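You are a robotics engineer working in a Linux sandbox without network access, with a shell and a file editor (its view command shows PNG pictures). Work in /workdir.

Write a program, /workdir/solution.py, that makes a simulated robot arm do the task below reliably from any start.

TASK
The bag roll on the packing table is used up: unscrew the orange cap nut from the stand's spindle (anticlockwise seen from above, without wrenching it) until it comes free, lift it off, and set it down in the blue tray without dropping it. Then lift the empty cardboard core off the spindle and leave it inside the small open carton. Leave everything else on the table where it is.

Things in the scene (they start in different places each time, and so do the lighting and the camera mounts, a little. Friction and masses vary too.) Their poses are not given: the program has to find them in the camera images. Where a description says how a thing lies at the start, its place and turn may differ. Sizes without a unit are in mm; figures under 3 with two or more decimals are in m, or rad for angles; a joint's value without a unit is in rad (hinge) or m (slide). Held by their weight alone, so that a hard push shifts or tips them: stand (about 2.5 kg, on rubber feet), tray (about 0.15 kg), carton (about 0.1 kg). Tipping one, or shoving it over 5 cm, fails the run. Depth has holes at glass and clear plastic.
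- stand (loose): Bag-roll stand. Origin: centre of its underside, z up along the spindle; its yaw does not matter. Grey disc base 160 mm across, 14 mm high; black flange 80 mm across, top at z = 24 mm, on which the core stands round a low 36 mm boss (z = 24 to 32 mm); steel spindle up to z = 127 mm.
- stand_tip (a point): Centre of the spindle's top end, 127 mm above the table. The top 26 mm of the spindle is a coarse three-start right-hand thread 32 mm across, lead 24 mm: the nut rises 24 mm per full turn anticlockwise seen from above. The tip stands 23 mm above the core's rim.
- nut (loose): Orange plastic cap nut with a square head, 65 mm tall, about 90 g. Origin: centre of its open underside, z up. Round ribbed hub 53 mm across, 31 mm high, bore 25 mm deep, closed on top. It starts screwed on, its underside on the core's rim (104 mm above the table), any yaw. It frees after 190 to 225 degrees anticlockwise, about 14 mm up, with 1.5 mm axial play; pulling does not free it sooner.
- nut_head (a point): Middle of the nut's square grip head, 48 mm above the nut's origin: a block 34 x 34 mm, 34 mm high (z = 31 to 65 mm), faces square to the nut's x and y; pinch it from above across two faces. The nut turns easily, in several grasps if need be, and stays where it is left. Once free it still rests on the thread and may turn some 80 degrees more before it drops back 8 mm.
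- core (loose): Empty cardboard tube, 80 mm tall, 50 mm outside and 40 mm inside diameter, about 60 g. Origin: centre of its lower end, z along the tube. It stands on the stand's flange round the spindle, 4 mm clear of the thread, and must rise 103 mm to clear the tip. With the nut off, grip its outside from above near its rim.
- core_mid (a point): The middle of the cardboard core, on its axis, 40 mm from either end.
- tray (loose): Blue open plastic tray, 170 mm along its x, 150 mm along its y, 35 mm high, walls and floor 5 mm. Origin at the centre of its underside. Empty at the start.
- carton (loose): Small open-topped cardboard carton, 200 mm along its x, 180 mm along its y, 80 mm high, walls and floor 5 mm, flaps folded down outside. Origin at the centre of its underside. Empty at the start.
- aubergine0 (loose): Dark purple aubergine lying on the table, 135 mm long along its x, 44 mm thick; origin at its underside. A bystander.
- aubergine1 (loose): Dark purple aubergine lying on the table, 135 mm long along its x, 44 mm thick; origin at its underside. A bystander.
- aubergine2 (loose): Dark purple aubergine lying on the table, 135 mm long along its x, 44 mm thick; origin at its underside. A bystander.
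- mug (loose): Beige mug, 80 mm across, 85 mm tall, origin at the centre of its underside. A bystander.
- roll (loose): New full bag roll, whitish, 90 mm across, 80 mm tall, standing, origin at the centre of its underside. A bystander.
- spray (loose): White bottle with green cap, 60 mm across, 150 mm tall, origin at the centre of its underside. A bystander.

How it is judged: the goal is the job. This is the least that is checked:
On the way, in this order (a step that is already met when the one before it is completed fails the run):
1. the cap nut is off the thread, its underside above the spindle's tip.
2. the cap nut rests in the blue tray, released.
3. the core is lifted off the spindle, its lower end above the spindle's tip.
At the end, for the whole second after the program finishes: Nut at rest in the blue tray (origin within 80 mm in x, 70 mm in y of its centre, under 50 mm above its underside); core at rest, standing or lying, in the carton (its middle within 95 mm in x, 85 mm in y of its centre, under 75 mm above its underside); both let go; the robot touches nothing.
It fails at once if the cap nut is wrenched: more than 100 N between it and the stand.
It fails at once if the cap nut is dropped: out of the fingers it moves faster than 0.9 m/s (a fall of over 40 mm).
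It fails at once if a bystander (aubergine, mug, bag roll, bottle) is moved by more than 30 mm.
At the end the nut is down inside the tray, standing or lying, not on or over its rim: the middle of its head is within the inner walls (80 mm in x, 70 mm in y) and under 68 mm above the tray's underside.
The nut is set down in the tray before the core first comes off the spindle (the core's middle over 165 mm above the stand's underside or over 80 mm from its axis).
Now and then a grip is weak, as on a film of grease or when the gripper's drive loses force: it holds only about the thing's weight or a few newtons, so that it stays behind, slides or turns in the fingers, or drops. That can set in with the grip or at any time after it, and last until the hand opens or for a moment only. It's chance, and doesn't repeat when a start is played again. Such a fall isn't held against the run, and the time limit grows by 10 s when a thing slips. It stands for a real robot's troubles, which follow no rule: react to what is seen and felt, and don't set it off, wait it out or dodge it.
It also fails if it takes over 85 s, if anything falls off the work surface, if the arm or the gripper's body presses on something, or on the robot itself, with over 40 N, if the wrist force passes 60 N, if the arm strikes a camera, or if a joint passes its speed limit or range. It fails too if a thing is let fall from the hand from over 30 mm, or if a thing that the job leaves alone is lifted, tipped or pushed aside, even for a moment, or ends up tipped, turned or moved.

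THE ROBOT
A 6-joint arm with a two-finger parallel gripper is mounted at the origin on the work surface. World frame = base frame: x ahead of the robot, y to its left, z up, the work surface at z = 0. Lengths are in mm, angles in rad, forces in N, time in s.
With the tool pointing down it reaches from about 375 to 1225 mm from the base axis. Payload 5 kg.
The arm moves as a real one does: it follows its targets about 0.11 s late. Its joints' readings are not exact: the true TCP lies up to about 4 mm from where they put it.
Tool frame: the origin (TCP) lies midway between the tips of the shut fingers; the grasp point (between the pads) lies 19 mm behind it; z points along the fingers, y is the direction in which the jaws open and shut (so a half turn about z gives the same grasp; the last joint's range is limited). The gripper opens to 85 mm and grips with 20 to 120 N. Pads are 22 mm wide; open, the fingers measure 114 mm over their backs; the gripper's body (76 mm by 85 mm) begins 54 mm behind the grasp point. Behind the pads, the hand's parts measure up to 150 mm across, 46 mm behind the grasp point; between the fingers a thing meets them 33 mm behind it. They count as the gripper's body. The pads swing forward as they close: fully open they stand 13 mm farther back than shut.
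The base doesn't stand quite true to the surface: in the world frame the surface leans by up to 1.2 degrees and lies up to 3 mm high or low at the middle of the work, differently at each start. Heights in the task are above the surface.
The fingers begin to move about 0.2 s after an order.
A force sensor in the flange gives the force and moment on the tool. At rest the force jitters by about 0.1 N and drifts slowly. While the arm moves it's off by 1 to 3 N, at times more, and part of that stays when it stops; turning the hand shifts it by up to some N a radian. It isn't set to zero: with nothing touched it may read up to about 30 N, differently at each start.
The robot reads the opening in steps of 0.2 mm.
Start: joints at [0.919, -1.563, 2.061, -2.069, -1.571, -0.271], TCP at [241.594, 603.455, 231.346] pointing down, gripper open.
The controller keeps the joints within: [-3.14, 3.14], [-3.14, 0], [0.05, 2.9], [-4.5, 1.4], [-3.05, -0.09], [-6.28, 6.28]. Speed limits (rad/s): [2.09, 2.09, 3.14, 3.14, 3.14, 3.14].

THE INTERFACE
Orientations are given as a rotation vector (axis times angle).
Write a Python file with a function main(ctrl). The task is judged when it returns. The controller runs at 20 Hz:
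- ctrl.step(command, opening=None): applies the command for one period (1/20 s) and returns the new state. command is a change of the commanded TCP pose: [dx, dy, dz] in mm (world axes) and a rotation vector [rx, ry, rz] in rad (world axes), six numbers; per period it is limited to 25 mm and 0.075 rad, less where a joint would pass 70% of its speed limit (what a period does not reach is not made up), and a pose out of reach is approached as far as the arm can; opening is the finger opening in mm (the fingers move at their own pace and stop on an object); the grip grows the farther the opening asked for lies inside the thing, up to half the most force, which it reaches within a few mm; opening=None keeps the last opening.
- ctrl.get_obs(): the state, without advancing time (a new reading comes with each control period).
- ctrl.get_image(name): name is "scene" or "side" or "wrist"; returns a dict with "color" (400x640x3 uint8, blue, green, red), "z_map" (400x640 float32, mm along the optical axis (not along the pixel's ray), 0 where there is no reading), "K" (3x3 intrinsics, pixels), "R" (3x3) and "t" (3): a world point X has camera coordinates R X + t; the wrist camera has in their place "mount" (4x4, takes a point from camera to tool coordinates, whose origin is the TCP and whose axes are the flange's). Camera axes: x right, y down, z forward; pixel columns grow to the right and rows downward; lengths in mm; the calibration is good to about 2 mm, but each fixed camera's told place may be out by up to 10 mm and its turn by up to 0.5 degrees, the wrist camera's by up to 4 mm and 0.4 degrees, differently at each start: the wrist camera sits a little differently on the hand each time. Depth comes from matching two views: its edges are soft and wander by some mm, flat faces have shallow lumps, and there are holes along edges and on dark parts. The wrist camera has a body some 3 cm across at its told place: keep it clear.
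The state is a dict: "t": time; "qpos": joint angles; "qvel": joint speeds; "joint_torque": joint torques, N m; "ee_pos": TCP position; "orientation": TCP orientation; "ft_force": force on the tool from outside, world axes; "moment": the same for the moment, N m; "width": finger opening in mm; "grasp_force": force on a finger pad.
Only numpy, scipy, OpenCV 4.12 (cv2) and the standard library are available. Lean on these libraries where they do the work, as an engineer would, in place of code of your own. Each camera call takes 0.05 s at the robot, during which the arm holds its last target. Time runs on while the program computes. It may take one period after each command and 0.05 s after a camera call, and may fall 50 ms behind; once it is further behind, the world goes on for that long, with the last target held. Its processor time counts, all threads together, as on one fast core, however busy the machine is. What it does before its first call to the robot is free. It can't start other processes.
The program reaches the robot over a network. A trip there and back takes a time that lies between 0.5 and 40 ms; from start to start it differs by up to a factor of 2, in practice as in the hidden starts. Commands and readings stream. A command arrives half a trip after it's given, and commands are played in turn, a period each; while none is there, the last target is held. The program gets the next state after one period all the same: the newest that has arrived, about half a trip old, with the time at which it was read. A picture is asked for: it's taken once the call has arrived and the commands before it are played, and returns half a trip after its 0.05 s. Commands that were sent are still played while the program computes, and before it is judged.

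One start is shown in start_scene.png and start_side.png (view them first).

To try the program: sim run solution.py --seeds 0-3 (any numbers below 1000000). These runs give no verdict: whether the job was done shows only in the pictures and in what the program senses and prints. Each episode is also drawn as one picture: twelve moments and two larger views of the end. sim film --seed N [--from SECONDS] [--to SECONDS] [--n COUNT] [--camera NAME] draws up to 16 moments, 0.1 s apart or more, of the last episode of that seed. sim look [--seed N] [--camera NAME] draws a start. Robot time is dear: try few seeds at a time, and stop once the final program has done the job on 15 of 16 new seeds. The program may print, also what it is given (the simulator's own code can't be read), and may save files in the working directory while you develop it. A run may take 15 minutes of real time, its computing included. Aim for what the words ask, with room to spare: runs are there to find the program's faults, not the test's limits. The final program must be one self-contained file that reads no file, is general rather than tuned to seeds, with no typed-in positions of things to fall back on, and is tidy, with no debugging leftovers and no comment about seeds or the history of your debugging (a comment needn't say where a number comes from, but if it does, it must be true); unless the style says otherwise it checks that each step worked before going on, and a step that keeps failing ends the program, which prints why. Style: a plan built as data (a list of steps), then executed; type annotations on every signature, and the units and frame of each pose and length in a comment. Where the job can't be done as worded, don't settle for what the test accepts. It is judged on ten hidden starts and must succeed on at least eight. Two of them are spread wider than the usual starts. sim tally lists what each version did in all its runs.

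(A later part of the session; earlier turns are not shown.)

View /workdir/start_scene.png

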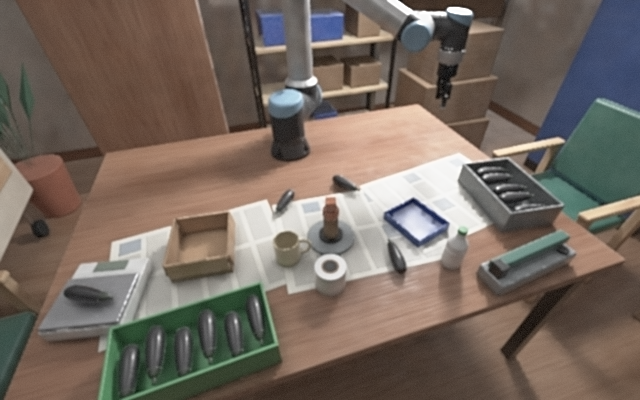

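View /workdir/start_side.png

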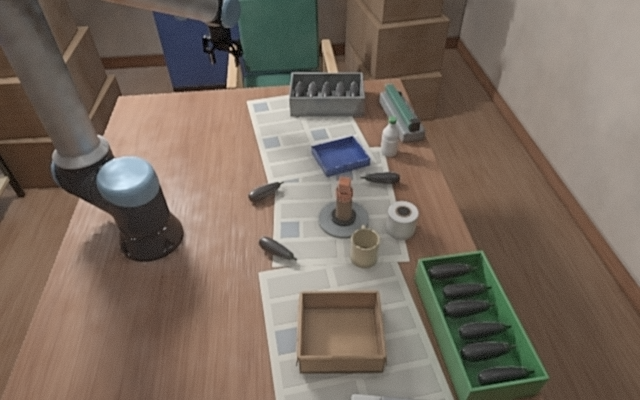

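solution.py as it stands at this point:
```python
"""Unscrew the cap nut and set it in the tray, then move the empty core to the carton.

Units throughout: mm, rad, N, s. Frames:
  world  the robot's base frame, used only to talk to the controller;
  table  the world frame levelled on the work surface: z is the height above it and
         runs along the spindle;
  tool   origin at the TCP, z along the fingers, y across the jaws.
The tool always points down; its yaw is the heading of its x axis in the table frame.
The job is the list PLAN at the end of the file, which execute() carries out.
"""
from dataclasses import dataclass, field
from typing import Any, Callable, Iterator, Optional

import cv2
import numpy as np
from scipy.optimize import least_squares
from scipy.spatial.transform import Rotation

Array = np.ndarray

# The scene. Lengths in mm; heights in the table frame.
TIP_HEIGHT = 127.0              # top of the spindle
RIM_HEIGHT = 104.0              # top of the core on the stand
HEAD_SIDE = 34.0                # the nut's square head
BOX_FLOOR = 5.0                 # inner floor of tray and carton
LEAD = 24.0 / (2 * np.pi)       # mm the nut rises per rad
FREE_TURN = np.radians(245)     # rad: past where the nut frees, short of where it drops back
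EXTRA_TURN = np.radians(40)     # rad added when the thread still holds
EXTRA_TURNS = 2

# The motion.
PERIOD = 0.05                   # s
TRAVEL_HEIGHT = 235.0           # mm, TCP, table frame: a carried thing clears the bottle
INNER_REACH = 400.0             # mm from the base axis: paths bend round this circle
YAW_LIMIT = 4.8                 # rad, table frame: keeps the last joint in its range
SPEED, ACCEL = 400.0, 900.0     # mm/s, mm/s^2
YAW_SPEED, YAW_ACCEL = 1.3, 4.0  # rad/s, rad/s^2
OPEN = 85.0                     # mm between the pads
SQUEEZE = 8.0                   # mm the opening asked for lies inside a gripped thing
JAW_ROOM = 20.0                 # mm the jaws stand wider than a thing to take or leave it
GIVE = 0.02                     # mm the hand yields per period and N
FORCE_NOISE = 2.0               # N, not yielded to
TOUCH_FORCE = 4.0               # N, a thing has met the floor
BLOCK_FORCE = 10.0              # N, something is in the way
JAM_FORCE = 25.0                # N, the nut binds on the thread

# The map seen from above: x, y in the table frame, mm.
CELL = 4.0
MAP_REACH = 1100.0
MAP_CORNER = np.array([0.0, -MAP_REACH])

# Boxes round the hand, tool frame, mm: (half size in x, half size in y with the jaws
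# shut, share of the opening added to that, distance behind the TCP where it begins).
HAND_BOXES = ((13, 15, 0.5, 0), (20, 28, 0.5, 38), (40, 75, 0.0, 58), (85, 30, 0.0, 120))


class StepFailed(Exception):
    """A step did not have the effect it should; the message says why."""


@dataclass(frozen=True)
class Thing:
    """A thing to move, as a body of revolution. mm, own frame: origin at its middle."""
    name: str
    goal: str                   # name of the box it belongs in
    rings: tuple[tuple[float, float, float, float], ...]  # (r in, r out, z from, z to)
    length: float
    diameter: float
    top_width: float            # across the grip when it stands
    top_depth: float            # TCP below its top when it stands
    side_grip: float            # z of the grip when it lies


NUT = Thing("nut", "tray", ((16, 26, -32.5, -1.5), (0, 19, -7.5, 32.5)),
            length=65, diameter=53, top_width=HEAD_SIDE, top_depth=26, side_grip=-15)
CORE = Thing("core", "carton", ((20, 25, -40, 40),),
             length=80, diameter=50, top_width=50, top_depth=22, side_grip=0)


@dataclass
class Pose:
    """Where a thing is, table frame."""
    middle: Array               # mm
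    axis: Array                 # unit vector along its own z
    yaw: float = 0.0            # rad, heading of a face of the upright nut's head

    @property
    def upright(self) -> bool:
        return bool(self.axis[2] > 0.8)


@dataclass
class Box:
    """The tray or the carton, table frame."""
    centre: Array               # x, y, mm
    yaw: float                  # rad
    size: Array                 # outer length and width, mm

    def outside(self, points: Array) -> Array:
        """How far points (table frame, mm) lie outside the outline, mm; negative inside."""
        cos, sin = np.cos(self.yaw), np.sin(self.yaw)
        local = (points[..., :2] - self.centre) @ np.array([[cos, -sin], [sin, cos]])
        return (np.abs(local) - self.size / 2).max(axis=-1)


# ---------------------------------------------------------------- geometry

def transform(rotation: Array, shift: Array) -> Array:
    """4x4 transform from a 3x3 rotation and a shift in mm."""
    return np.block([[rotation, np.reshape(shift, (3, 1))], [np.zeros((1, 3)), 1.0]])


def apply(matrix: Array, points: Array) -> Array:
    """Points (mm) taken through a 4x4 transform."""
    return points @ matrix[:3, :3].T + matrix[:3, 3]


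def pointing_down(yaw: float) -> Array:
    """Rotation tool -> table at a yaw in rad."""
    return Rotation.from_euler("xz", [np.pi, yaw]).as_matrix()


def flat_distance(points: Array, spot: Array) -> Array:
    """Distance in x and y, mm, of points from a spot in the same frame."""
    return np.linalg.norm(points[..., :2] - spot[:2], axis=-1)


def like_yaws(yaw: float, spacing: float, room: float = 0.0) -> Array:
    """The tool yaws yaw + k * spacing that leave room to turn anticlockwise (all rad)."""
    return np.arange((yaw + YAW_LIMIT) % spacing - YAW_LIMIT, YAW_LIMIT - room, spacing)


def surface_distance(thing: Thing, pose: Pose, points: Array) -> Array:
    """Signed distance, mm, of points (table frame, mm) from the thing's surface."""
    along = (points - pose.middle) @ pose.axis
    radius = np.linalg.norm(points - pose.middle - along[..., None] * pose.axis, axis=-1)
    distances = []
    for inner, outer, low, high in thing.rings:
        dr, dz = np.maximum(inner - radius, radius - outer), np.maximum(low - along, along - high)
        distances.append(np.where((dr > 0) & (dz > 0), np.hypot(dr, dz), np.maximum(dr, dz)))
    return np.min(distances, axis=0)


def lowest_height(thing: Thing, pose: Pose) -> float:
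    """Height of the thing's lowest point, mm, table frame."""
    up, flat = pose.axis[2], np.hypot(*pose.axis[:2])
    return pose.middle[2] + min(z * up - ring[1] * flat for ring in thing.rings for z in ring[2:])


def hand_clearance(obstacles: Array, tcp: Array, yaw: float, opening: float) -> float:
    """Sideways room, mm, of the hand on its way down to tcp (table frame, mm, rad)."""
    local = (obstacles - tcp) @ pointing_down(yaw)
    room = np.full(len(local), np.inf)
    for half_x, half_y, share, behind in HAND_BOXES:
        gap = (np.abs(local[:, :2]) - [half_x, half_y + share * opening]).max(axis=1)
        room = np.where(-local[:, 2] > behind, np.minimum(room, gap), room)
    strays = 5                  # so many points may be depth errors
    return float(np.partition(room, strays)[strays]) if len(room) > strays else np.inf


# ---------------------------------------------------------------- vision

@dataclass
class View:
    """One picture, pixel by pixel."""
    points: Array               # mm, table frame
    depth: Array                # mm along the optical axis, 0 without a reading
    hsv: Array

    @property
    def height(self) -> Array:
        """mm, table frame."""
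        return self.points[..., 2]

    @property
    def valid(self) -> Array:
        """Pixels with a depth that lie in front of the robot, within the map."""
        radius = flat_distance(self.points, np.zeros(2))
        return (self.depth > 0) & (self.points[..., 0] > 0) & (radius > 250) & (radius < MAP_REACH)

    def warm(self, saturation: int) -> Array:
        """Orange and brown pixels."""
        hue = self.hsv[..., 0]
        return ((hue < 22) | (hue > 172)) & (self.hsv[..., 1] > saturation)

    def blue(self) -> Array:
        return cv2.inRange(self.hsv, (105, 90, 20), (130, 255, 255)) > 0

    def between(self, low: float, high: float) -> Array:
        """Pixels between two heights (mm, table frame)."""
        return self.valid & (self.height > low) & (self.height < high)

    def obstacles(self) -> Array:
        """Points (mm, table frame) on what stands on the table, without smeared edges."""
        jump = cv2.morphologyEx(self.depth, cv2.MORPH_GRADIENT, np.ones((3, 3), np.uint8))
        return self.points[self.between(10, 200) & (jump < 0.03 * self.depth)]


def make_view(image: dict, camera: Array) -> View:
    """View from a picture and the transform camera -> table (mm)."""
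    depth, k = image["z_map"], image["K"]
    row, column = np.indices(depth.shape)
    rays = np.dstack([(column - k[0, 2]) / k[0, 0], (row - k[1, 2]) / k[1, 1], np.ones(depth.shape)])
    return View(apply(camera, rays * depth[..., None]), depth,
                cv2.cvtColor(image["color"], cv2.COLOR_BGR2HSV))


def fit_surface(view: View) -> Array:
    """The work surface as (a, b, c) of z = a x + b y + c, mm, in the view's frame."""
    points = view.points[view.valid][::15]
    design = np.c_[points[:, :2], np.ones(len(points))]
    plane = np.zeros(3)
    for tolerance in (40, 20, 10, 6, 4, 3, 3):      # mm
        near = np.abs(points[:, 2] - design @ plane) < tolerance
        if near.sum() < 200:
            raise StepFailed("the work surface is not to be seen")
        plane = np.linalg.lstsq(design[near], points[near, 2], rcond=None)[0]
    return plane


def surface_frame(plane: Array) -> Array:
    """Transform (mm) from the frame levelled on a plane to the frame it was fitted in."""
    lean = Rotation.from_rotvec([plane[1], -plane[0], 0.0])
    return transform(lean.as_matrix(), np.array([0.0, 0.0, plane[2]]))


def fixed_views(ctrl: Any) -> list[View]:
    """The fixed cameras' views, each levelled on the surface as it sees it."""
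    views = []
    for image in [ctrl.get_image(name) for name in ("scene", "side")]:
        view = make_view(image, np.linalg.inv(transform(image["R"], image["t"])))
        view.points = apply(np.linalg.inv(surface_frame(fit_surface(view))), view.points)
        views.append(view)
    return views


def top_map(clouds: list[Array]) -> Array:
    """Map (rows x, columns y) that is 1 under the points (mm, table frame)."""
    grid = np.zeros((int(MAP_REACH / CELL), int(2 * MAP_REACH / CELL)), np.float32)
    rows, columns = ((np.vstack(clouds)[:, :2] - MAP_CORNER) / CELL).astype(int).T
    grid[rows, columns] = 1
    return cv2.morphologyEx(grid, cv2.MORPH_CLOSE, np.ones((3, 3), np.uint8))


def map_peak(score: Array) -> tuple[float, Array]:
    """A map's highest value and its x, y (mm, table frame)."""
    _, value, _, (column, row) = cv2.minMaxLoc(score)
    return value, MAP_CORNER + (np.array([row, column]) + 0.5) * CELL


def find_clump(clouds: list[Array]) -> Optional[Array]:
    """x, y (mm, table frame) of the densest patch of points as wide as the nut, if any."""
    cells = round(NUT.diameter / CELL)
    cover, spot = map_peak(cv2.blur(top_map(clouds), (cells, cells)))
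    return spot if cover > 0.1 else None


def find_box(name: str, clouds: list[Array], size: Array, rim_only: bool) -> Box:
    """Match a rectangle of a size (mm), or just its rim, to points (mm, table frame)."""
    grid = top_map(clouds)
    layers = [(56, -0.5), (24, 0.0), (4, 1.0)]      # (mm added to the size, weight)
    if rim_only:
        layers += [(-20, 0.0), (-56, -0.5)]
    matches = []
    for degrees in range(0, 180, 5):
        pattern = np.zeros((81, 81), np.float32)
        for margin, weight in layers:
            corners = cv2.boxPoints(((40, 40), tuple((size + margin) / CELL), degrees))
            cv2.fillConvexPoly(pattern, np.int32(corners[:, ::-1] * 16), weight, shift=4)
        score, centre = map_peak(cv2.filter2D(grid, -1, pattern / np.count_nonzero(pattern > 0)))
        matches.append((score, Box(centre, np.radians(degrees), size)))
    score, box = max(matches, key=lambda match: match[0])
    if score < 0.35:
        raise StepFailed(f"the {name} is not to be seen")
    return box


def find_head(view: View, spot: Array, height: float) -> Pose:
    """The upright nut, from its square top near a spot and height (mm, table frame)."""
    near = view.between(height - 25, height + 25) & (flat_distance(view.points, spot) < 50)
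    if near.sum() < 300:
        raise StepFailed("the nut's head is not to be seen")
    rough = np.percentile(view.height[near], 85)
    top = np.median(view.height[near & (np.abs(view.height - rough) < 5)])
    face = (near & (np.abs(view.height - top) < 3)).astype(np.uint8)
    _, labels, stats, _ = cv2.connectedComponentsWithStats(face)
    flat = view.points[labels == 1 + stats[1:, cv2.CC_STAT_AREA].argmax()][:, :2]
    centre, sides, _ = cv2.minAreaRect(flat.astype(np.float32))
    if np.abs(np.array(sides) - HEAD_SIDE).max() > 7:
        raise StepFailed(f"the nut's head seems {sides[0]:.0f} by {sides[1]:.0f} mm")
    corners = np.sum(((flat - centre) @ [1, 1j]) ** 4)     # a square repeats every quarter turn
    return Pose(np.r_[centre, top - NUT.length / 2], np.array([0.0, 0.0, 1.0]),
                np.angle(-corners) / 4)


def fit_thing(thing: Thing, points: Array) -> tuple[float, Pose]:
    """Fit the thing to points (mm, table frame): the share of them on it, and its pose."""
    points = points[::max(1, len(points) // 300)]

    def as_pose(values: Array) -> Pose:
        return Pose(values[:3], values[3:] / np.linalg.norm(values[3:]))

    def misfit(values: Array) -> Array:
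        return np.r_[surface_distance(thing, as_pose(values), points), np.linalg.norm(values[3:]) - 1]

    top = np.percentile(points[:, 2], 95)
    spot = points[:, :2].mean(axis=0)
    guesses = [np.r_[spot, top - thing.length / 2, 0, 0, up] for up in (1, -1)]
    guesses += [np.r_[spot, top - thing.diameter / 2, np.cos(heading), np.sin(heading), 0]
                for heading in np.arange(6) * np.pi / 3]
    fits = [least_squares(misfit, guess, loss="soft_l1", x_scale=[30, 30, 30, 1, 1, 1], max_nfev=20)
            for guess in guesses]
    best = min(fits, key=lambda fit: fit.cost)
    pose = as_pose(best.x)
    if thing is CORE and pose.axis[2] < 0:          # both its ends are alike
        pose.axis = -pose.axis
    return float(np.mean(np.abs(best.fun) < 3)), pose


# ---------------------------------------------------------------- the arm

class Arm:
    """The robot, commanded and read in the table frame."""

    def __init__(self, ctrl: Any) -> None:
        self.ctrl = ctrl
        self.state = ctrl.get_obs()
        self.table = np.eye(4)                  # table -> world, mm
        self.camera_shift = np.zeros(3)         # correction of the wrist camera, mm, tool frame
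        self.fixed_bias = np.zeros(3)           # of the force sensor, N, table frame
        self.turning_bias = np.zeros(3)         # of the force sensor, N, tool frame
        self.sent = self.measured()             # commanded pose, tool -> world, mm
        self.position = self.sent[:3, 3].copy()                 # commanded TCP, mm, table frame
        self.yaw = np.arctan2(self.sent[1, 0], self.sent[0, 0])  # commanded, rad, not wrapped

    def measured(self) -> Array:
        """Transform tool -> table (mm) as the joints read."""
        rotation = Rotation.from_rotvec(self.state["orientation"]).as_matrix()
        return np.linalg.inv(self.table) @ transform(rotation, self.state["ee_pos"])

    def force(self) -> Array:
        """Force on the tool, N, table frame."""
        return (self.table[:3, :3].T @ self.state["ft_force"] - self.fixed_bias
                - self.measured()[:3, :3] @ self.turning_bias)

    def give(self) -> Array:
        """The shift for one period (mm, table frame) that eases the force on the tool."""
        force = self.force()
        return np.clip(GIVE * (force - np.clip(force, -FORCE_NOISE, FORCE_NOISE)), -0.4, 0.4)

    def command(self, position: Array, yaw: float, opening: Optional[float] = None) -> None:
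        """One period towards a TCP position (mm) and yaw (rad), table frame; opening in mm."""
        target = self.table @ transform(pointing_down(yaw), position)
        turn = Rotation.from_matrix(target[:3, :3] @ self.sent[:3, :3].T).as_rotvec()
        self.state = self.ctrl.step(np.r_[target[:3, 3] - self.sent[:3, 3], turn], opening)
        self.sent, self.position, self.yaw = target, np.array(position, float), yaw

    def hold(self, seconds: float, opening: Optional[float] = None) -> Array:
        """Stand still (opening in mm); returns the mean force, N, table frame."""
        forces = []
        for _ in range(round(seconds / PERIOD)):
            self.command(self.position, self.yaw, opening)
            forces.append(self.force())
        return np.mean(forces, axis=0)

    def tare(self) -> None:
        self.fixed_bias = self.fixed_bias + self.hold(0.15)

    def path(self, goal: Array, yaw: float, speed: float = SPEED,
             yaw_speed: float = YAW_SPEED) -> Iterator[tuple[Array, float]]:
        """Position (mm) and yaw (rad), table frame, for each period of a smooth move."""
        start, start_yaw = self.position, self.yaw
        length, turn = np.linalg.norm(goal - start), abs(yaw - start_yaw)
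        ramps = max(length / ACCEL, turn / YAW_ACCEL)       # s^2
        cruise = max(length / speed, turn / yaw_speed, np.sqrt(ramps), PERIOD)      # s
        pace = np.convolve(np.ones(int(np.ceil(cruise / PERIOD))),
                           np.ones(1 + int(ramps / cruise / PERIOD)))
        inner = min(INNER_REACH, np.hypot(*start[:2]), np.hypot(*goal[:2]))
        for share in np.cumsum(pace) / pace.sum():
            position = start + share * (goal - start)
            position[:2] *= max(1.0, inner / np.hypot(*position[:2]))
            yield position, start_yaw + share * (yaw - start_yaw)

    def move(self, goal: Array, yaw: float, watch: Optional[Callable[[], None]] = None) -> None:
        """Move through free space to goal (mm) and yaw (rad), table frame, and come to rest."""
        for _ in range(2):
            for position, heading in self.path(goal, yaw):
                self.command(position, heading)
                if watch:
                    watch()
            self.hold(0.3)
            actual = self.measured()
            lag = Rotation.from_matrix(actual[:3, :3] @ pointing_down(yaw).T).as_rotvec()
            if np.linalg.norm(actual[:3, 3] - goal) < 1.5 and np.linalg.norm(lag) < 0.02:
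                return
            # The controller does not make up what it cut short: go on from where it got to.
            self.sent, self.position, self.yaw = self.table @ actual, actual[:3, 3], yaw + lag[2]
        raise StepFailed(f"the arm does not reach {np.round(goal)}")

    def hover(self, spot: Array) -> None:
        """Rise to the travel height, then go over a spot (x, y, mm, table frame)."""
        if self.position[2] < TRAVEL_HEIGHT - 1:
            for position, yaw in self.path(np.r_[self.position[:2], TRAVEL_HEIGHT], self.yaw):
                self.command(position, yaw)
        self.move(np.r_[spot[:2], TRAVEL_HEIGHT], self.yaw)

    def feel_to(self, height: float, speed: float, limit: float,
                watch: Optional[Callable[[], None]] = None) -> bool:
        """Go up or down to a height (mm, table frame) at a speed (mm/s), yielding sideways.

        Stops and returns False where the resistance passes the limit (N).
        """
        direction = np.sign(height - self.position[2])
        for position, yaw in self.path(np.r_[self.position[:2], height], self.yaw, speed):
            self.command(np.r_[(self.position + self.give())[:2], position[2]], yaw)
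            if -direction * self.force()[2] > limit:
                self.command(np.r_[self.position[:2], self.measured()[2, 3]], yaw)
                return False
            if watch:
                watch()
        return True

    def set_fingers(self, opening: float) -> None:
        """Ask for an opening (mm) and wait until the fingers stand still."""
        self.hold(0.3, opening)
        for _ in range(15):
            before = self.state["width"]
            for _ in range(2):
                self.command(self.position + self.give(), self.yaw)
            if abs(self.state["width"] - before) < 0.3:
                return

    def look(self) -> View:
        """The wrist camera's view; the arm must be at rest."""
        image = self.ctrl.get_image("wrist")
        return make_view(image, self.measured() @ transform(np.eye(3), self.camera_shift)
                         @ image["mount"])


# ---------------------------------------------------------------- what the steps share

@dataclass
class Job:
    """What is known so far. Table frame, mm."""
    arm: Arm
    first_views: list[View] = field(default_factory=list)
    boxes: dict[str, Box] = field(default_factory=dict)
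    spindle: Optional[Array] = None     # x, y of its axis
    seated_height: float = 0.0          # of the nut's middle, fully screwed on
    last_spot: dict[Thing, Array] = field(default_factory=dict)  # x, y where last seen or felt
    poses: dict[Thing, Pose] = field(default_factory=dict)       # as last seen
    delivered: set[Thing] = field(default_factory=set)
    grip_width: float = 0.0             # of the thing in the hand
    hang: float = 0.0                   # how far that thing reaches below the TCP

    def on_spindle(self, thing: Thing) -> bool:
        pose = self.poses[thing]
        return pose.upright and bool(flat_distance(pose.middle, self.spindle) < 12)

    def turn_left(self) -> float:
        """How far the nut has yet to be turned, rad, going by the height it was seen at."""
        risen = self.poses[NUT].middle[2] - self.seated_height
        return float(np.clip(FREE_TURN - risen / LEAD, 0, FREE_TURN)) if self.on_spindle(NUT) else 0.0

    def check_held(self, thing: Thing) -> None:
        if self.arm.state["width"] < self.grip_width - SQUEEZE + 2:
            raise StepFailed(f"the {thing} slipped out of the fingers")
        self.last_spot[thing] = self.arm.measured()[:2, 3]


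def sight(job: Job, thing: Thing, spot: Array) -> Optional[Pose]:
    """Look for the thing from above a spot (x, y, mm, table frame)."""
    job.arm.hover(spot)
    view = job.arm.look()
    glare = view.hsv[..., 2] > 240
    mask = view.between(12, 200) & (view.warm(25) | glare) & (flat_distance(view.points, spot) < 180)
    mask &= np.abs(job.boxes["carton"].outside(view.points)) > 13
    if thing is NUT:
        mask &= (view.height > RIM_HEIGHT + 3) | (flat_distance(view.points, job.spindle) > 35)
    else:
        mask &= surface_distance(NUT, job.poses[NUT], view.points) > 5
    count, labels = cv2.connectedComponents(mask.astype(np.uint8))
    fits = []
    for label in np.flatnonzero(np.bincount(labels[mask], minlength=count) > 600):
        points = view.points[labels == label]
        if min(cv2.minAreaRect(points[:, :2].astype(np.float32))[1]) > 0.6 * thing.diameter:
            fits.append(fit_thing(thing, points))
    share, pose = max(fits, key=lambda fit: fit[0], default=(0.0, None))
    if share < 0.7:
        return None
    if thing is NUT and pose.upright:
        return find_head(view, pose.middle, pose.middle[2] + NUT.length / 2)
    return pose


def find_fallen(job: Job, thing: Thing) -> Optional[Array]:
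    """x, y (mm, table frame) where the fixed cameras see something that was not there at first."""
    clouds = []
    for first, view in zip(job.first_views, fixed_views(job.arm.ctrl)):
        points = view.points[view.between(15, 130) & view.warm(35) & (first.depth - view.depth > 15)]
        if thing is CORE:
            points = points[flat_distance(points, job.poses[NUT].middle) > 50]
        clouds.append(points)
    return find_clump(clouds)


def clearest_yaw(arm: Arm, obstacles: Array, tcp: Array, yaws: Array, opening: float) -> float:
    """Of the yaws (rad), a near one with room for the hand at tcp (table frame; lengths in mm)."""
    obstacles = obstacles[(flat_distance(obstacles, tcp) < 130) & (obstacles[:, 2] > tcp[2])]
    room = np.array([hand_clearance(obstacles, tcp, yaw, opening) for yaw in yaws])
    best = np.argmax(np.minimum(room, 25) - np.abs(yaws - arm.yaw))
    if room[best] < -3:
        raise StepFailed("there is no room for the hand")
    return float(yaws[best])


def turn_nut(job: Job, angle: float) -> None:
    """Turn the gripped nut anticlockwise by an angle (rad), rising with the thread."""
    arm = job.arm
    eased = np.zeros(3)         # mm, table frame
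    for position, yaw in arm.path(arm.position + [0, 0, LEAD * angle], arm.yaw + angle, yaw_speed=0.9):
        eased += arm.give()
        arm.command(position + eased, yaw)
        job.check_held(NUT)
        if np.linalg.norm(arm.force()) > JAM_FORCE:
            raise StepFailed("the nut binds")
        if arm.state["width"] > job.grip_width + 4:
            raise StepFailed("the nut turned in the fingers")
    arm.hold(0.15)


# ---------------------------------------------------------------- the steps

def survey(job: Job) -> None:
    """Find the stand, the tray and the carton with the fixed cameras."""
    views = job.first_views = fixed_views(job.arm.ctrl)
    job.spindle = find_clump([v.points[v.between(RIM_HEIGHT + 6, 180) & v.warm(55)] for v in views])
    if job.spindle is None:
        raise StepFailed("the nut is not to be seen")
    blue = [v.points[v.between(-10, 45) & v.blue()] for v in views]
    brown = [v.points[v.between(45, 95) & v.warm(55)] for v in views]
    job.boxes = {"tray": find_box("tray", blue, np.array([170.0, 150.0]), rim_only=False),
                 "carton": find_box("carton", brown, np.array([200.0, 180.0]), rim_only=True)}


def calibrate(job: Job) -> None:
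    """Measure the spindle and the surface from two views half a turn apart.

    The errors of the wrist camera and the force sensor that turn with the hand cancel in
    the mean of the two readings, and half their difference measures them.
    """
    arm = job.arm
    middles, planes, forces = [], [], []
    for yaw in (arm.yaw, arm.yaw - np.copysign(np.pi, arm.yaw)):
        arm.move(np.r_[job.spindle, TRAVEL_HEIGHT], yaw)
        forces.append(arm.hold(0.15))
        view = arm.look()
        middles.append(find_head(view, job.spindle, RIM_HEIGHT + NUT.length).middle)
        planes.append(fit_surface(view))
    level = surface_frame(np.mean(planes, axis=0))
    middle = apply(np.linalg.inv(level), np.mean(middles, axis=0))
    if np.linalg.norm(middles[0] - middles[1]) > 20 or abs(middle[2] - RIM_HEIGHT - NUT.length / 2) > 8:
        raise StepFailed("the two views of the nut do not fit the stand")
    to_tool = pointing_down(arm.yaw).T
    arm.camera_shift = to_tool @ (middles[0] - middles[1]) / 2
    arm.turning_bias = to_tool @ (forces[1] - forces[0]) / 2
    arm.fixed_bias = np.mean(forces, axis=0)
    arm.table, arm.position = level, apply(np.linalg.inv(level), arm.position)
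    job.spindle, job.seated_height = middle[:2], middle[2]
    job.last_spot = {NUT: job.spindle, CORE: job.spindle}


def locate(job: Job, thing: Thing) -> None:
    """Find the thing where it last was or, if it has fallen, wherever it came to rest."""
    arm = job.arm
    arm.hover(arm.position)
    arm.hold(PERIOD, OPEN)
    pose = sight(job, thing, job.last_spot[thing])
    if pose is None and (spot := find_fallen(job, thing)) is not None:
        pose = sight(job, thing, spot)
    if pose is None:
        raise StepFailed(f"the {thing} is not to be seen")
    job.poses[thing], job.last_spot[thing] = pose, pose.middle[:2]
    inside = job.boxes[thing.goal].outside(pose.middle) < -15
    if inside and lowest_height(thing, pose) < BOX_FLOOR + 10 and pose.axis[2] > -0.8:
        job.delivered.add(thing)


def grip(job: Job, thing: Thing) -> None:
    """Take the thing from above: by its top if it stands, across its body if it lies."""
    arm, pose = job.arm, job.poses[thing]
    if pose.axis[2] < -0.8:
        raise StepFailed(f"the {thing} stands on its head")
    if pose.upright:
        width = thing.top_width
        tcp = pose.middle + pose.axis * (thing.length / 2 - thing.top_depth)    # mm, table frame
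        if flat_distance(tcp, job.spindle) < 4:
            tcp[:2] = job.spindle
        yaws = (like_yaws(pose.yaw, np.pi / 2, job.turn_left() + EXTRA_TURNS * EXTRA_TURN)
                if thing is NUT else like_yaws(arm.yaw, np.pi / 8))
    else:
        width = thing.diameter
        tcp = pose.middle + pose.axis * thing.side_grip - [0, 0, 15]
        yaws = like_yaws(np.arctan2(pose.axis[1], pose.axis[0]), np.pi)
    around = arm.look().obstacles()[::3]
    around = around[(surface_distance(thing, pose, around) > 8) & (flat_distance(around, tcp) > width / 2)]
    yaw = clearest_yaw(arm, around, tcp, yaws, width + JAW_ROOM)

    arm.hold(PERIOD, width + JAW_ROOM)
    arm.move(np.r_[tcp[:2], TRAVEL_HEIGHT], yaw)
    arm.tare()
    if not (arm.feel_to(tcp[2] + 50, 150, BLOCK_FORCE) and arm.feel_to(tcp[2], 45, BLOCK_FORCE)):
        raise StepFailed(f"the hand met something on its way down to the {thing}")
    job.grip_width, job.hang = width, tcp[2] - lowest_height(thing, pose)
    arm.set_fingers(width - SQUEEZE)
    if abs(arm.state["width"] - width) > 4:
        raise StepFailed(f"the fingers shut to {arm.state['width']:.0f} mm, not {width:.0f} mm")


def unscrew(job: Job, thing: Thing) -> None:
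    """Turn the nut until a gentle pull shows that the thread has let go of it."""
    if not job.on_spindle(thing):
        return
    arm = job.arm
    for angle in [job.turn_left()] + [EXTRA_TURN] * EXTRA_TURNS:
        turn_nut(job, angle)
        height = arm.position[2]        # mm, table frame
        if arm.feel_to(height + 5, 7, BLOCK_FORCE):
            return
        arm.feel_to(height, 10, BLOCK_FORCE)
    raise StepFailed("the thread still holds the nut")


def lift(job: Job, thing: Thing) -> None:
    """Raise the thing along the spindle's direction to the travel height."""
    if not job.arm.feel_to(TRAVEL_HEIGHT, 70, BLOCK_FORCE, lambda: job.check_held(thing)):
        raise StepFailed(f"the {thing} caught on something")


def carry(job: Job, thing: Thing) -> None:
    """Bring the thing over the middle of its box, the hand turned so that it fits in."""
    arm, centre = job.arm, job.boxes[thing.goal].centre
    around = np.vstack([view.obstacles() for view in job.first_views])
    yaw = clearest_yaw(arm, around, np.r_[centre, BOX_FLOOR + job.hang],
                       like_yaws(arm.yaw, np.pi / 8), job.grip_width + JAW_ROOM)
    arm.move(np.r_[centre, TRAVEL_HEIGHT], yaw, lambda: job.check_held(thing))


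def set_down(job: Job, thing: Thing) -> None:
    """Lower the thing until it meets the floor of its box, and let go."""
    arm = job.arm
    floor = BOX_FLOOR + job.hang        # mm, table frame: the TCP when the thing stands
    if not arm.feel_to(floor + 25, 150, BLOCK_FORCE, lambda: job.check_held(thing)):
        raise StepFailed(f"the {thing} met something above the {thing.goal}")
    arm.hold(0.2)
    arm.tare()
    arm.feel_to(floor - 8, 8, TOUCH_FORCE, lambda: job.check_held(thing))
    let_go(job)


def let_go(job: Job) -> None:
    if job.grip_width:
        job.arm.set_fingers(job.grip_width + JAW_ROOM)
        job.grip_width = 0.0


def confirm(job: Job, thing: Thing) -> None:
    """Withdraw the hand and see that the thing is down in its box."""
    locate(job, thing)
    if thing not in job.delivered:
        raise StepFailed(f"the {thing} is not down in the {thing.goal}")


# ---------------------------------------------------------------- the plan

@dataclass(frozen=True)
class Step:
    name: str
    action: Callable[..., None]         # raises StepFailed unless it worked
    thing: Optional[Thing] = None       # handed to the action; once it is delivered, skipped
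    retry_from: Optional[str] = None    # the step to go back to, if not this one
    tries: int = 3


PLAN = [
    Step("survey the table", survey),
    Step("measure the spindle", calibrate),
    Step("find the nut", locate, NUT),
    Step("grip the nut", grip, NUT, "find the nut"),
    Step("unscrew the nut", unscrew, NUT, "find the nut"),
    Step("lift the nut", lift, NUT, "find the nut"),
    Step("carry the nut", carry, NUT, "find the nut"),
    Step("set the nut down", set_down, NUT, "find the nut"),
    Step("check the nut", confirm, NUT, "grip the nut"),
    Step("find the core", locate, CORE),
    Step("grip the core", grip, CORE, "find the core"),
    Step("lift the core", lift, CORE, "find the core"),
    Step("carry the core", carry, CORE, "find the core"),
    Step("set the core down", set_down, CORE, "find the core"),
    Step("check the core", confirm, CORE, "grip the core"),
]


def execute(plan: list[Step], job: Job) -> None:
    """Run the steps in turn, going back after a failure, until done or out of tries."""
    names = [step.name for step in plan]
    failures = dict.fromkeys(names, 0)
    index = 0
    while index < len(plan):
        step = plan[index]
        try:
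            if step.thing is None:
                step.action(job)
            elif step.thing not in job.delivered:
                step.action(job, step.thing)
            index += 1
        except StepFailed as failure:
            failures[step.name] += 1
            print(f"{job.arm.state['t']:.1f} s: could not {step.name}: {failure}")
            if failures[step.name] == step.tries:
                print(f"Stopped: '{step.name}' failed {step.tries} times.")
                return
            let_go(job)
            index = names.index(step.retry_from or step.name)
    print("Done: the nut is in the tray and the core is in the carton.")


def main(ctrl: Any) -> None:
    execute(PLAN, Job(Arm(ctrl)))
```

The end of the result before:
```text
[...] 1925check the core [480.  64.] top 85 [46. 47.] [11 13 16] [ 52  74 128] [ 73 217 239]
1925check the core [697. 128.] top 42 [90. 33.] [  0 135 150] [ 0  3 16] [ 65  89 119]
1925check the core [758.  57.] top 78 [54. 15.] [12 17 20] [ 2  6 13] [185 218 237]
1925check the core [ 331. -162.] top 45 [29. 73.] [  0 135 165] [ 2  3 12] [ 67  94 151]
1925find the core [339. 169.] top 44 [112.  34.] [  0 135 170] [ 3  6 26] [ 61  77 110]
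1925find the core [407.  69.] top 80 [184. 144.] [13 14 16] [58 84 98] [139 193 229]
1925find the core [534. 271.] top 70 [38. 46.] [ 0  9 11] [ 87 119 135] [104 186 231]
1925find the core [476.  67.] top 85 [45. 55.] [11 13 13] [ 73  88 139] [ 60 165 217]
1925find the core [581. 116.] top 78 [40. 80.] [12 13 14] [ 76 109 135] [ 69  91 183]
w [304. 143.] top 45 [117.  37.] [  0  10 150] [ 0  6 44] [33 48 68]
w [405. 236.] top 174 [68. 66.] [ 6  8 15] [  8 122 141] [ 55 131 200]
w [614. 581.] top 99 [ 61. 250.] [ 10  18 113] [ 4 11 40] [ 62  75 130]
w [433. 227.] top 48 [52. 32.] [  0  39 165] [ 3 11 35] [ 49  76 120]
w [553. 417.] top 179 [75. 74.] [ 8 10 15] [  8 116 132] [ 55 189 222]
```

```bash
cd /workdir; cat > ed.py <<'E'
s=open('solution.py').read()
def rep(a,b):
    global s
    assert s.count(a)==1,(s.count(a),a)
    s=s.replace(a,b)
def between(a,b,new):
    global s
    i=s.index(a);j=s.index(b,i);s=s[:i]+new+s[j:]
def save(): open('solution.py','w').write(s)
E
cat > e1.py <<'E'
from ed import *
rep("from scipy.spatial.transform","from scipy.spatial import KDTree\nfrom scipy.spatial.transform")
rep("SQUEEZE = 8.0 ","SQUEEZE = 10.0")
rep("JAW_ROOM = 20.0","JAW_ROOM = 16.0")
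rep("GIVE = 0.02                     # mm the hand yields per period and N","CREEP = 3.0                     # mm/s, where a hard contact is expected\nGIVE = 0.012                    # mm the hand yields per period and N")
rep("TOUCH_FORCE = 4.0               # N, a thing has met the floor","TOUCH_FORCE = 3.0               # N, a thing has met the floor\nPULL_FORCE = 7.0                # N, the thread still holds the nut")
rep("-0.4, 0.4)","-0.3, 0.3)")
rep('''the message says why."""
''','''the message says why."""


class Slipped(StepFailed):
    """The thing is no longer in the fingers."""
''')
rep("side_grip=-15","side_grip=-11")
between("    def check_held","def find_fallen",'''    def check_held(self, thing: Thing) -> None:
        if self.arm.state["width"] < self.grip_width - SQUEEZE + 2:
            raise Slipped(f"the {thing.name} slipped out of the fingers")
        self.last_spot[thing] = self.arm.measured()[:2, 3]


def sight(job: Job, thing: Thing, spot: Array) -> Optional[Pose]:
    """Look for the thing from above a spot (x, y, mm, table frame)."""
    job.arm.hover(spot)
    view = job.arm.look()
    off_axis = flat_distance(view.points, job.spindle)
    # Colour, which glare can wash out, is asked for only where other things may be.
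    expected = (((off_axis < 33) & (view.height > 36))
                | (job.boxes[thing.goal].outside(view.points) < -30))
    mask = view.between(12, 205) & (expected | view.warm(45))
    mask &= np.abs(job.boxes["carton"].outside(view.points)) > 13
    if thing is NUT:
        mask &= (off_axis > 33) | (view.height > TIP_HEIGHT + 4)
    else:
        mask &= (off_axis > 20) & (surface_distance(NUT, job.poses[NUT], view.points) > 5)
    count, labels = cv2.connectedComponents(mask.astype(np.uint8))
    fits = []
    for label in np.flatnonzero(np.bincount(labels[mask], minlength=count) > 800):
        points = view.points[labels == label]
        sides = cv2.minAreaRect(points[:, :2].astype(np.float32))[1]
        is_new = np.median(job.scenery.query(points[::20])[0]) > 10
        if is_new and min(sides) > 0.6 * thing.diameter:
            fits.append(fit_thing(thing, points))
    share, pose = max(fits, key=lambda fit: fit[0], default=(0.0, None))
    if share < GOOD_FIT:
        return None
    if thing is NUT and pose.upright:
        return find_head(view, pose.middle, pose.middle[2] + NUT.length / 2)
    return pose


def measure_hang(job: Job, thing: Thing, view: View) -> Optional[float]:
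    """How far the held thing reaches below the TCP, mm, or None if it is not seen well."""
    tcp = job.arm.position
    local = (view.points - tcp) @ pointing_down(job.arm.yaw)        # mm, tool frame
    held = view.valid & view.warm(45) & (np.abs(local - [0, 0, 25]) < [60, 30, 65]).all(axis=-1)
    if held.sum() < 2000:
        return None
    share, pose = fit_thing(thing, view.points[held])
    return tcp[2] - lowest_height(thing, pose) if share > GOOD_FIT else None


''')
rep("# Boxes round the hand","GOOD_FIT = 0.7                  # share of the points seen that must lie on a thing's model\n\n# Boxes round the hand")
rep("    spindle: Optional[Array] = None ","    scenery: Optional[KDTree] = None    # points on all that stays where it is\n    spindle: Optional[Array] = None ")
rep('''rim_only=True)}
''','''rim_only=True)}
    points = np.vstack([view.obstacles() for view in views])
    job.scenery = KDTree(points[flat_distance(points, job.spindle) > 60])
''')
between("    pose = sight(job, thing, job.last_spot[thing])","    inside =",'''    for _ in range(8):
        spot = job.last_spot[thing]
        pose = sight(job, thing, spot)
        found = find_fallen(job, thing) if pose is None else pose.middle[:2]
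        if found is None:
            raise StepFailed(f"the {thing.name} is not to be seen")
        job.last_spot[thing] = found
        # Seen where it was expected, it is at rest. A lying thing may be rolling slowly.
        if pose is not None and flat_distance(found, spot) < (6 if pose.upright else 2.5):
            break
    else:
        raise StepFailed(f"the {thing.name} is not seen at rest")
    job.poses[thing] = pose
''')
rep('''    arm = job.arm
    arm.hover(arm.position)
    arm.hold(PERIOD, OPEN)
''','''    let_go(job)
''')
rep('''"""Rise to the travel height, then go over a spot (x, y, mm, table frame)."""''','''"""Raise the empty hand, open it wide and go over a spot (x, y, mm, table frame)."""''')
rep('''        self.move(np.r_[spot[:2], TRAVEL''','''        self.hold(PERIOD, OPEN)
        self.move(np.r_[spot[:2], TRAVEL''')
rep('''- width) > 4:''','''- width) > 6:''')
rep('''        if arm.feel_to(height + 5, 7, BLOCK_FORCE):
            return
        arm.feel_to(height, 10, BLOCK_FORCE)''','''        if arm.feel_to(height + 3.5, CREEP, PULL_FORCE):
            return
        arm.feel_to(height, CREEP, PULL_FORCE)''')
rep('''    around = np.vstack([view.obstacles() for view in job.first_views])
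    yaw = clearest_yaw(arm, around,''','''    yaw = clearest_yaw(arm, job.scenery.data,''')
between('''    """Lower the thing until''',"def confirm",'''    """Lower the thing until it meets the floor of its box, and let go.

    It may have slid in the fingers, so the camera first measures how low it hangs.
    """
    arm, view = job.arm, job.arm.look()
    inside = view.between(-10, 20) & (job.boxes[thing.goal].outside(view.points) < -20)
    if inside.sum() < 500:
        raise StepFailed(f"the floor of the {thing.goal} is not to be seen")
    floor = np.median(view.height[inside])      # mm, table frame
    hang = measure_hang(job, thing, view)
    if hang is None:
        hang = job.hang + thing.top_depth       # as far as it can slide and still be held
    watch = partial(job.check_held, thing)
    high, low = floor + max(hang, job.hang) + 4, floor + min(hang, job.hang) - 5    # TCP heights
    if not (arm.feel_to(high + 8, 150, BLOCK_FORCE, watch) and arm.feel_to(high, 15, BLOCK_FORCE, watch)):
        raise StepFailed(f"the {thing.name} met something above the floor of the {thing.goal}")
    arm.hold(0.15)
    arm.tare()
    arm.feel_to(low, CREEP, TOUCH_FORCE, watch)
    let_go(job)


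def let_go(job: Job) -> None:
    """Open the fingers, if they are gripping, just clear of the thing."""
    if job.grip_width:
        job.arm.set_fingers(min(OPEN, max(job.grip_width, job.arm.state["width"]) + JAW_ROOM))
        job.grip_width = 0.0


''')
rep("from typing","from functools import partial\nfrom typing")
between("    retry_from: Opt","def execute",'''    retry_from: Optional[str] = None    # the step to go back to, if not this one
    if_slipped: Optional[str] = None    # the step to go back to when the thing is lost
    tries: int = 3


PLAN = [
    Step("survey the table", survey),
    Step("measure the spindle", calibrate),
    Step("find the nut", locate, NUT),
    Step("grip the nut", grip, NUT, retry_from="find the nut"),
    Step("unscrew the nut", unscrew, NUT, retry_from="find the nut"),
    Step("lift the nut", lift, NUT, if_slipped="find the nut"),
    Step("carry the nut", carry, NUT, if_slipped="find the nut"),
    Step("set the nut down", set_down, NUT, retry_from="lift the nut", if_slipped="find the nut"),
    Step("check the nut", confirm, NUT, retry_from="find the nut"),
    Step("find the core", locate, CORE),
    Step("grip the core", grip, CORE, retry_from="find the core"),
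    Step("lift the core", lift, CORE, if_slipped="find the core"),
    Step("carry the core", carry, CORE, if_slipped="find the core"),
    Step("set the core down", set_down, CORE, retry_from="lift the core", if_slipped="find the core"),
    Step("check the core", confirm, CORE, retry_from="find the core"),
]


''')
rep('''            let_go(job)
            index = names.index(step.retry_from or step.name)''','''            slipped = step.if_slipped if isinstance(failure, Slipped) else None
            index = names.index(slipped or step.retry_from or step.name)''')
import ed
ed.s=ed.s.replace("{thing}","{thing.name}").replace("lambda: job.check_held(thing)","partial(job.check_held, thing)")
save()
E
python3 e1.py; cat >> devtail.py <<'E'
_mh=measure_hang
def measure_hang(j,t,v):
    r=_mh(j,t,v);print('     hang seen',r);return r
E
cat solution.py devtail.py > dev.py; time sim run dev.py --seeds 2-6
```

```text
seed 2: ran (41.98 s, 1.22 s of it while the program computed)
  peaks (forces smoothed over 0.04 s; joint_speed as a share of its limit): {'wrist_N': 10.47, 'joint_speed': 0.41}
  printed:
         fit nut 5661 0.95 [571.3   92.23 135.69] [ 0.01 -0.01  1.  ]
        7.2 find the nut       [570.88  90.7  235.  ] yaw -1.95 F [1.57 1.11 0.88] w 85.0 g 0 hang 0.0
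       10.4 grip the nut       [570.87  90.7  142.17] yaw -2.17 F [2.73 1.46 5.48] w 33.1 g 59 hang 39.0
       16.8 unscrew the nut    [570.87  90.7  161.94] yaw 2.11 F [1.86 1.73 3.44] w 33.1 g 60 hang 39.0
       17.9 lift the nut       [570.87  90.7  235.  ] yaw 2.11 F [1.05 0.89 3.23] w 33.1 g 60 hang 39.0
       19.8 carry the nut      [ 526. -374.  235.] yaw 2.11 F [1.54 2.54 3.52] w 33.1 g 60 hang 39.0
         fit nut 17315 0.93 [ 526.37 -375.58  228.24] [-0.01  0.02  1.  ]
         hang seen 39.76688139155107
       24.5 set the nut down   [ 526.   -374.     42.33] yaw 2.11 F [3.24 4.05 9.87] w 50.0 g 0 hang 39.0
         fit nut 3275 0.95 [ 527.24 -375.     35.72] [-0.02  0.02  1.  ]
       25.8 check the nut      [ 525.94 -373.93  235.  ] yaw 2.11 F [1.45 2.11 2.08] w 75.7 g 0 hang 39.0
         fit core 2014 0.94 [569.84  89.87  64.8 ] [ 0.09 -0.01  1.  ]
       27.9 find the core      [570.88  90.7  235.  ] yaw 2.11 F [2.02 2.01 2.92] w 85.0 g 0 hang 39.0
       31.2 grip the core      [570.86  90.7   83.03] yaw 2.11 F [ 2.94  1.09 12.89] w 48.2 g 61 hang 60.0
       33.4 lift the core      [570.86  90.7  235.  ] yaw 2.11 F [1.62 1.36 6.45] w 48.2 g 62 hang 60.0
       34.9 carry the core     [526. 374. 235.] yaw 2.11 F [2.17 2.23 1.64] w 48.2 g 62 hang 60.0
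         fit core 20665 0.97 [526.28 373.44 214.71] [-0.01 -0.    1.  ]
         hang seen 60.55294516106454
       39.2 set the core down  [526.   374.    64.55] yaw 2.11 F [1.94 1.92 5.9 ] w 65.9 g 0 hang 60.0
         fit core 3514 0.89 [527.05 373.25  44.04] [-0.  0.  1.]
       40.5 check the core     [525.95 373.98 235.  ] yaw 2.11 F [1.61 1.03 1.93] w 85.0 g 0 hang 60.0
    Done: the nut is in the tray and the core is in the carton.
    01044684
seed 3: ran (42.13 s, 1.06 s of it while the program computed)
  peaks (forces smoothed over 0.04 s; joint_speed as a share of its limit): {'wrist_N': 13.43, 'joint_speed': 0.41}
  printed:
         fit nut 5596 0.95 [640.44 201.13 135.26] [-0.01 -0.01  1.  ]
        6.9 find the nut       [639.88 199.32 235.  ] yaw -1.95 F [1.07 0.51 0.97] w 85.0 g 0 hang 0.0
       10.3 grip the nut       [639.88 199.32 141.78] yaw -2.27 F [2.16 1.01 6.01] w 32.9 g 59 hang 39.0
       16.6 unscrew the nut    [640.12 199.45 161.62] yaw 2.00 F [3.49 3.52 4.59] w 32.9 g 59 hang 39.0
       17.7 lift the nut       [640.12 199.45 235.  ] yaw 2.00 F [0.79 1.45 2.02] w 32.9 g 59 hang 39.0
       19.2 carry the nut      [ 586. -106.  235.] yaw 2.00 F [1.66 2.81 2.05] w 32.9 g 59 hang 39.0
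         fit nut 17225 0.95 [ 587.47 -107.64  227.98] [-0.    0.02  1.  ]
         hang seen 39.98339690412888
       24.0 set the nut down   [ 586.  -106.    42.2] yaw 2.00 F [ 6.38  3.03 13.92] w 50.0 g 0 hang 39.0
         fit nut 3258 0.94 [ 586.62 -108.67   36.28] [-0.03  0.02  1.  ]
       25.3 check the nut      [ 585.95 -105.98  235.  ] yaw 2.00 F [1.71 1.81 2.15] w 75.7 g 0 hang 39.0
         fit core 1875 0.90 [641.26 202.94  63.68] [-0.03 -0.02  1.  ]
       27.0 find the core      [639.88 199.32 235.  ] yaw 2.00 F [2.08 1.86 1.23] w 85.0 g 0 hang 39.0
       30.3 grip the core      [639.86 199.32  81.96] yaw 2.00 F [ 3.14  1.79 11.76] w 47.7 g 61 hang 58.9
       32.5 lift the core      [639.86 199.32 235.  ] yaw 2.00 F [2.14 1.88 6.88] w 47.7 g 62 hang 58.9
       34.8 carry the core     [ 534. -418.  235.] yaw 2.00 F [1.59 2.99 1.84] w 47.7 g 62 hang 58.9
         fit core 19974 0.97 [ 534.98 -418.35  215.03] [-0.01 -0.    1.  ]
         hang seen 60.23924061670198
       39.4 set the core down  [ 534.   -418.     62.99] yaw 2.00 F [1.39 1.73 4.76] w 65.9 g 0 hang 58.9
         fit core 3222 0.92 [ 535.24 -419.27   43.16] [-0.01  0.01  1.  ]
       40.7 check the core     [ 533.97 -417.96  235.  ] yaw 2.00 F [1.2  0.9  2.38] w 85.0 g 0 hang 58.9
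    Done: the nut is in the tray and the core is in the carton.
    01069764
seed 4: ran (41.87 s, 1.12 s of it while the program computed)
  peaks (forces smoothed over 0.04 s; joint_speed as a share of its limit): {'wrist_N': 10.56, 'joint_speed': 0.41}
  printed:
         fit nut 5744 0.97 [589.11  14.75 135.72] [-0.01 -0.02  1.  ]
        7.3 find the nut       [588.2   13.96 235.  ] yaw -1.95 F [1.02 0.52 0.51] w 85.0 g 0 hang 0.0
       10.8 grip the nut       [588.2   13.96 142.18] yaw -2.53 F [1.77 1.26 4.77] w 33.1 g 59 hang 39.0
       17.1 unscrew the nut    [588.2   13.96 162.01] yaw 1.74 F [1.34 1.45 3.71] w 33.1 g 60 hang 39.0
       18.2 lift the nut       [588.2   13.96 235.  ] yaw 1.74 F [1.62 1.22 2.24] w 33.1 g 60 hang 39.0
       19.7 carry the nut      [ 526. -294.  235.] yaw 1.74 F [1.44 2.8  3.41] w 33.1 g 60 hang 39.0
         fit nut 17403 0.89 [ 526.24 -295.56  228.26] [-0.02  0.02  1.  ]
         hang seen 39.95780808442308
       24.5 set the nut down   [ 526.   -294.     42.11] yaw 1.74 F [ 4.79  4.18 12.11] w 50.0 g 0 hang 39.0
         fit nut 3227 0.95 [ 526.2  -296.06   35.87] [-0.01  0.02  1.  ]
       25.8 check the nut      [ 525.93 -293.93  235.  ] yaw 1.74 F [1.11 2.32 2.38] w 76.8 g 0 hang 39.0
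         fit core 1872 0.90 [587.35  17.81  63.39] [-0.   -0.02  1.  ]
       27.5 find the core      [588.2   13.96 235.  ] yaw 1.74 F [2.08 2.2  1.53] w 85.0 g 0 hang 39.0
       30.7 grip the core      [588.16  13.96  81.65] yaw 1.74 F [ 4.28  2.29 11.22] w 48.4 g 61 hang 58.4
       33.0 lift the core      [588.16  13.96 235.  ] yaw 1.74 F [1.13 1.24 5.33] w 48.4 g 62 hang 58.4
       34.6 carry the core     [494. 370. 235.] yaw 1.74 F [1.94 3.27 2.13] w 48.4 g 62 hang 58.4
         fit core 20641 0.96 [494.1  369.5  215.65] [-0.  0.  1.]
         hang seen 59.46726816411234
       39.2 set the core down  [494.   370.    63.72] yaw 1.74 F [ 4.15  3.3  10.07] w 65.9 g 0 hang 58.4
         fit core 3268 0.92 [494.49 368.84  44.44] [-0.01  0.01  1.  ]
       40.4 check the core     [493.97 369.99 235.  ] yaw 1.74 F [1.65 1.75 2.35] w 85.0 g 0 hang 58.4
    Done: the nut is in the tray and the core is in the carton.
    01279651
seed 5: ran (41.52 s, 1.07 s of it while the program computed)
  peaks (forces smoothed over 0.04 s; joint_speed as a share of its limit): {'wrist_N': 10.13, 'joint_speed': 0.41}
  printed:
         fit nut 5689 0.94 [419.09 233.92 136.32] [-0.   -0.02  1.  ]
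        6.5 find the nut       [418.75 231.39 235.  ] yaw -1.95 F [0.62 0.67 0.98] w 85.0 g 0 hang 0.0
        9.9 grip the nut       [418.73 231.39 142.74] yaw -1.53 F [2.67 0.94 7.68] w 33.1 g 59 hang 39.0
       16.3 unscrew the nut    [419.16 232.37 162.59] yaw 2.75 F [4.92 5.06 4.69] w 33.1 g 60 hang 39.0
       17.4 lift the nut       [419.16 232.37 235.  ] yaw 2.75 F [1.83 0.72 2.75] w 33.1 g 60 hang 39.0
       19.0 carry the nut      [662. -38. 235.] yaw 2.75 F [3.52 3.74 2.07] w 33.1 g 60 hang 39.0
         fit nut 16534 0.91 [664.15 -38.7  228.29] [-0.03 -0.01  1.  ]
         hang seen 40.08172703197286
       23.8 set the nut down   [662.   -38.    41.54] yaw 2.75 F [3.67 1.53 7.83] w 50.0 g 0 hang 39.0
         fit nut 3212 0.93 [664.35 -38.57  34.79] [-0.01  0.01  1.  ]
       25.1 check the nut      [661.94 -37.98 235.  ] yaw 2.75 F [1.79 1.48 2.7 ] w 76.8 g 0 hang 39.0
         fit core 2040 0.94 [419.43 231.57  63.19] [0.01 0.01 1.  ]
       26.9 find the core      [418.75 231.39 235.  ] yaw 2.75 F [2.12 1.8  1.76] w 85.0 g 0 hang 39.0
       30.2 grip the core      [418.73 231.39  81.49] yaw 2.75 F [ 2.83  2.37 12.39] w 48.2 g 61 hang 58.5
       32.4 lift the core      [418.73 231.39 235.  ] yaw 2.75 F [1.6  1.06 6.62] w 48.2 g 62 hang 58.5
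       34.4 carry the core     [ 546. -262.  235.] yaw 2.75 F [2.2  2.56 2.48] w 48.2 g 62 hang 58.5
         fit core 21377 0.95 [ 546.3  -261.47  216.78] [ 0.   -0.02  1.  ]
         hang seen 58.62487586960657
       38.8 set the core down  [ 546.   -262.     61.37] yaw 2.75 F [1.3  1.76 5.18] w 65.9 g 0 hang 58.5
         fit core 3231 0.93 [ 546.34 -261.12   42.59] [0. 0. 1.]
       40.0 check the core     [ 545.96 -261.97  235.  ] yaw 2.75 F [1.29 1.79 2.52] w 85.0 g 0 hang 58.5
    Done: the nut is in the tray and the core is in the carton.
    01127560
seed 6: ran (43.46 s, 1.04 s of it while the program computed)
  peaks (forces smoothed over 0.04 s; joint_speed as a share of its limit): {'wrist_N': 11.63, 'joint_speed': 0.41}
  printed:
         fit nut 5599 0.95 [562.48 415.68 135.37] [-0. -0.  1.]
        6.5 find the nut       [563.06 413.38 235.  ] yaw -1.95 F [1.22 1.1  1.3 ] w 85.0 g 0 hang 0.0
        9.9 grip the nut       [563.05 413.38 141.76] yaw -2.36 F [2.23 1.78 4.08] w 32.9 g 60 hang 39.0
       16.2 unscrew the nut    [563.03 413.43 161.56] yaw 1.90 F [2.77 3.02 3.26] w 32.9 g 60 hang 39.0
       17.4 lift the nut       [563.03 413.43 235.  ] yaw 1.90 F [0.96 0.79 2.38] w 32.9 g 60 hang 39.0
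       20.1 carry the nut      [ 594. -366.  235.] yaw 1.90 F [1.91 2.89 3.01] w 32.9 g 60 hang 39.0
         fit nut 16965 0.94 [ 594.8  -367.26  228.21] [0.   0.02 1.  ]
         hang seen 39.80496946896778
       24.8 set the nut down   [ 594.   -366.     41.73] yaw 1.90 F [1.34 1.45 6.27] w 50.0 g 0 hang 39.0
         fit nut 3211 0.94 [ 594.78 -367.49   35.24] [0.   0.02 1.  ]
       26.1 check the nut      [ 593.94 -365.94  235.  ] yaw 1.90 F [1.37 1.45 2.52] w 75.7 g 0 hang 39.0
         fit core 2091 0.87 [559.98 415.9   63.53] [ 0.03 -0.01  1.  ]
       28.9 find the core      [563.06 413.38 235.  ] yaw 1.90 F [2.6  2.3  2.42] w 85.0 g 0 hang 39.0
       32.2 grip the core      [562.95 413.38  81.86] yaw 1.90 F [ 6.13  1.35 15.81] w 47.7 g 61 hang 58.8
       34.4 lift the core      [562.94 413.38 235.  ] yaw 1.90 F [2.77 2.12 5.39] w 47.5 g 62 hang 58.8
       36.3 carry the core     [506. -50. 235.] yaw 1.90 F [1.74 5.28 1.88] w 47.5 g 62 hang 58.8
         fit core 20664 0.97 [506.23 -50.74 215.49] [0. 0. 1.]
         hang seen 59.63609897015971
       40.7 set the core down  [506. -50.  62.] yaw 1.90 F [ 5.45  1.77 12.32] w 65.9 g 0 hang 58.8
         fit core 3234 0.93 [505.79 -51.7   42.52] [-0.    0.01  1.  ]
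       42.0 check the core     [505.95 -49.98 235.  ] yaw 1.90 F [1.35 1.07 2.81] w 85.0 g 0 hang 58.8
    Done: the nut is in the tray and the core is in the carton.
    01351855
seed 2 drawn, picture: /workdir/pics/film_17_2.png
seed 3 drawn, picture: /workdir/pics/film_17_3.png
seed 4 drawn, picture: /workdir/pics/film_17_4.png
seed 5 drawn, picture: /workdir/pics/film_17_5.png
seed 6 drawn, picture: /workdir/pics/film_17_6.png
5 run

real	1m22.297s
user	0m0.024s
sys	0m0.008s
```

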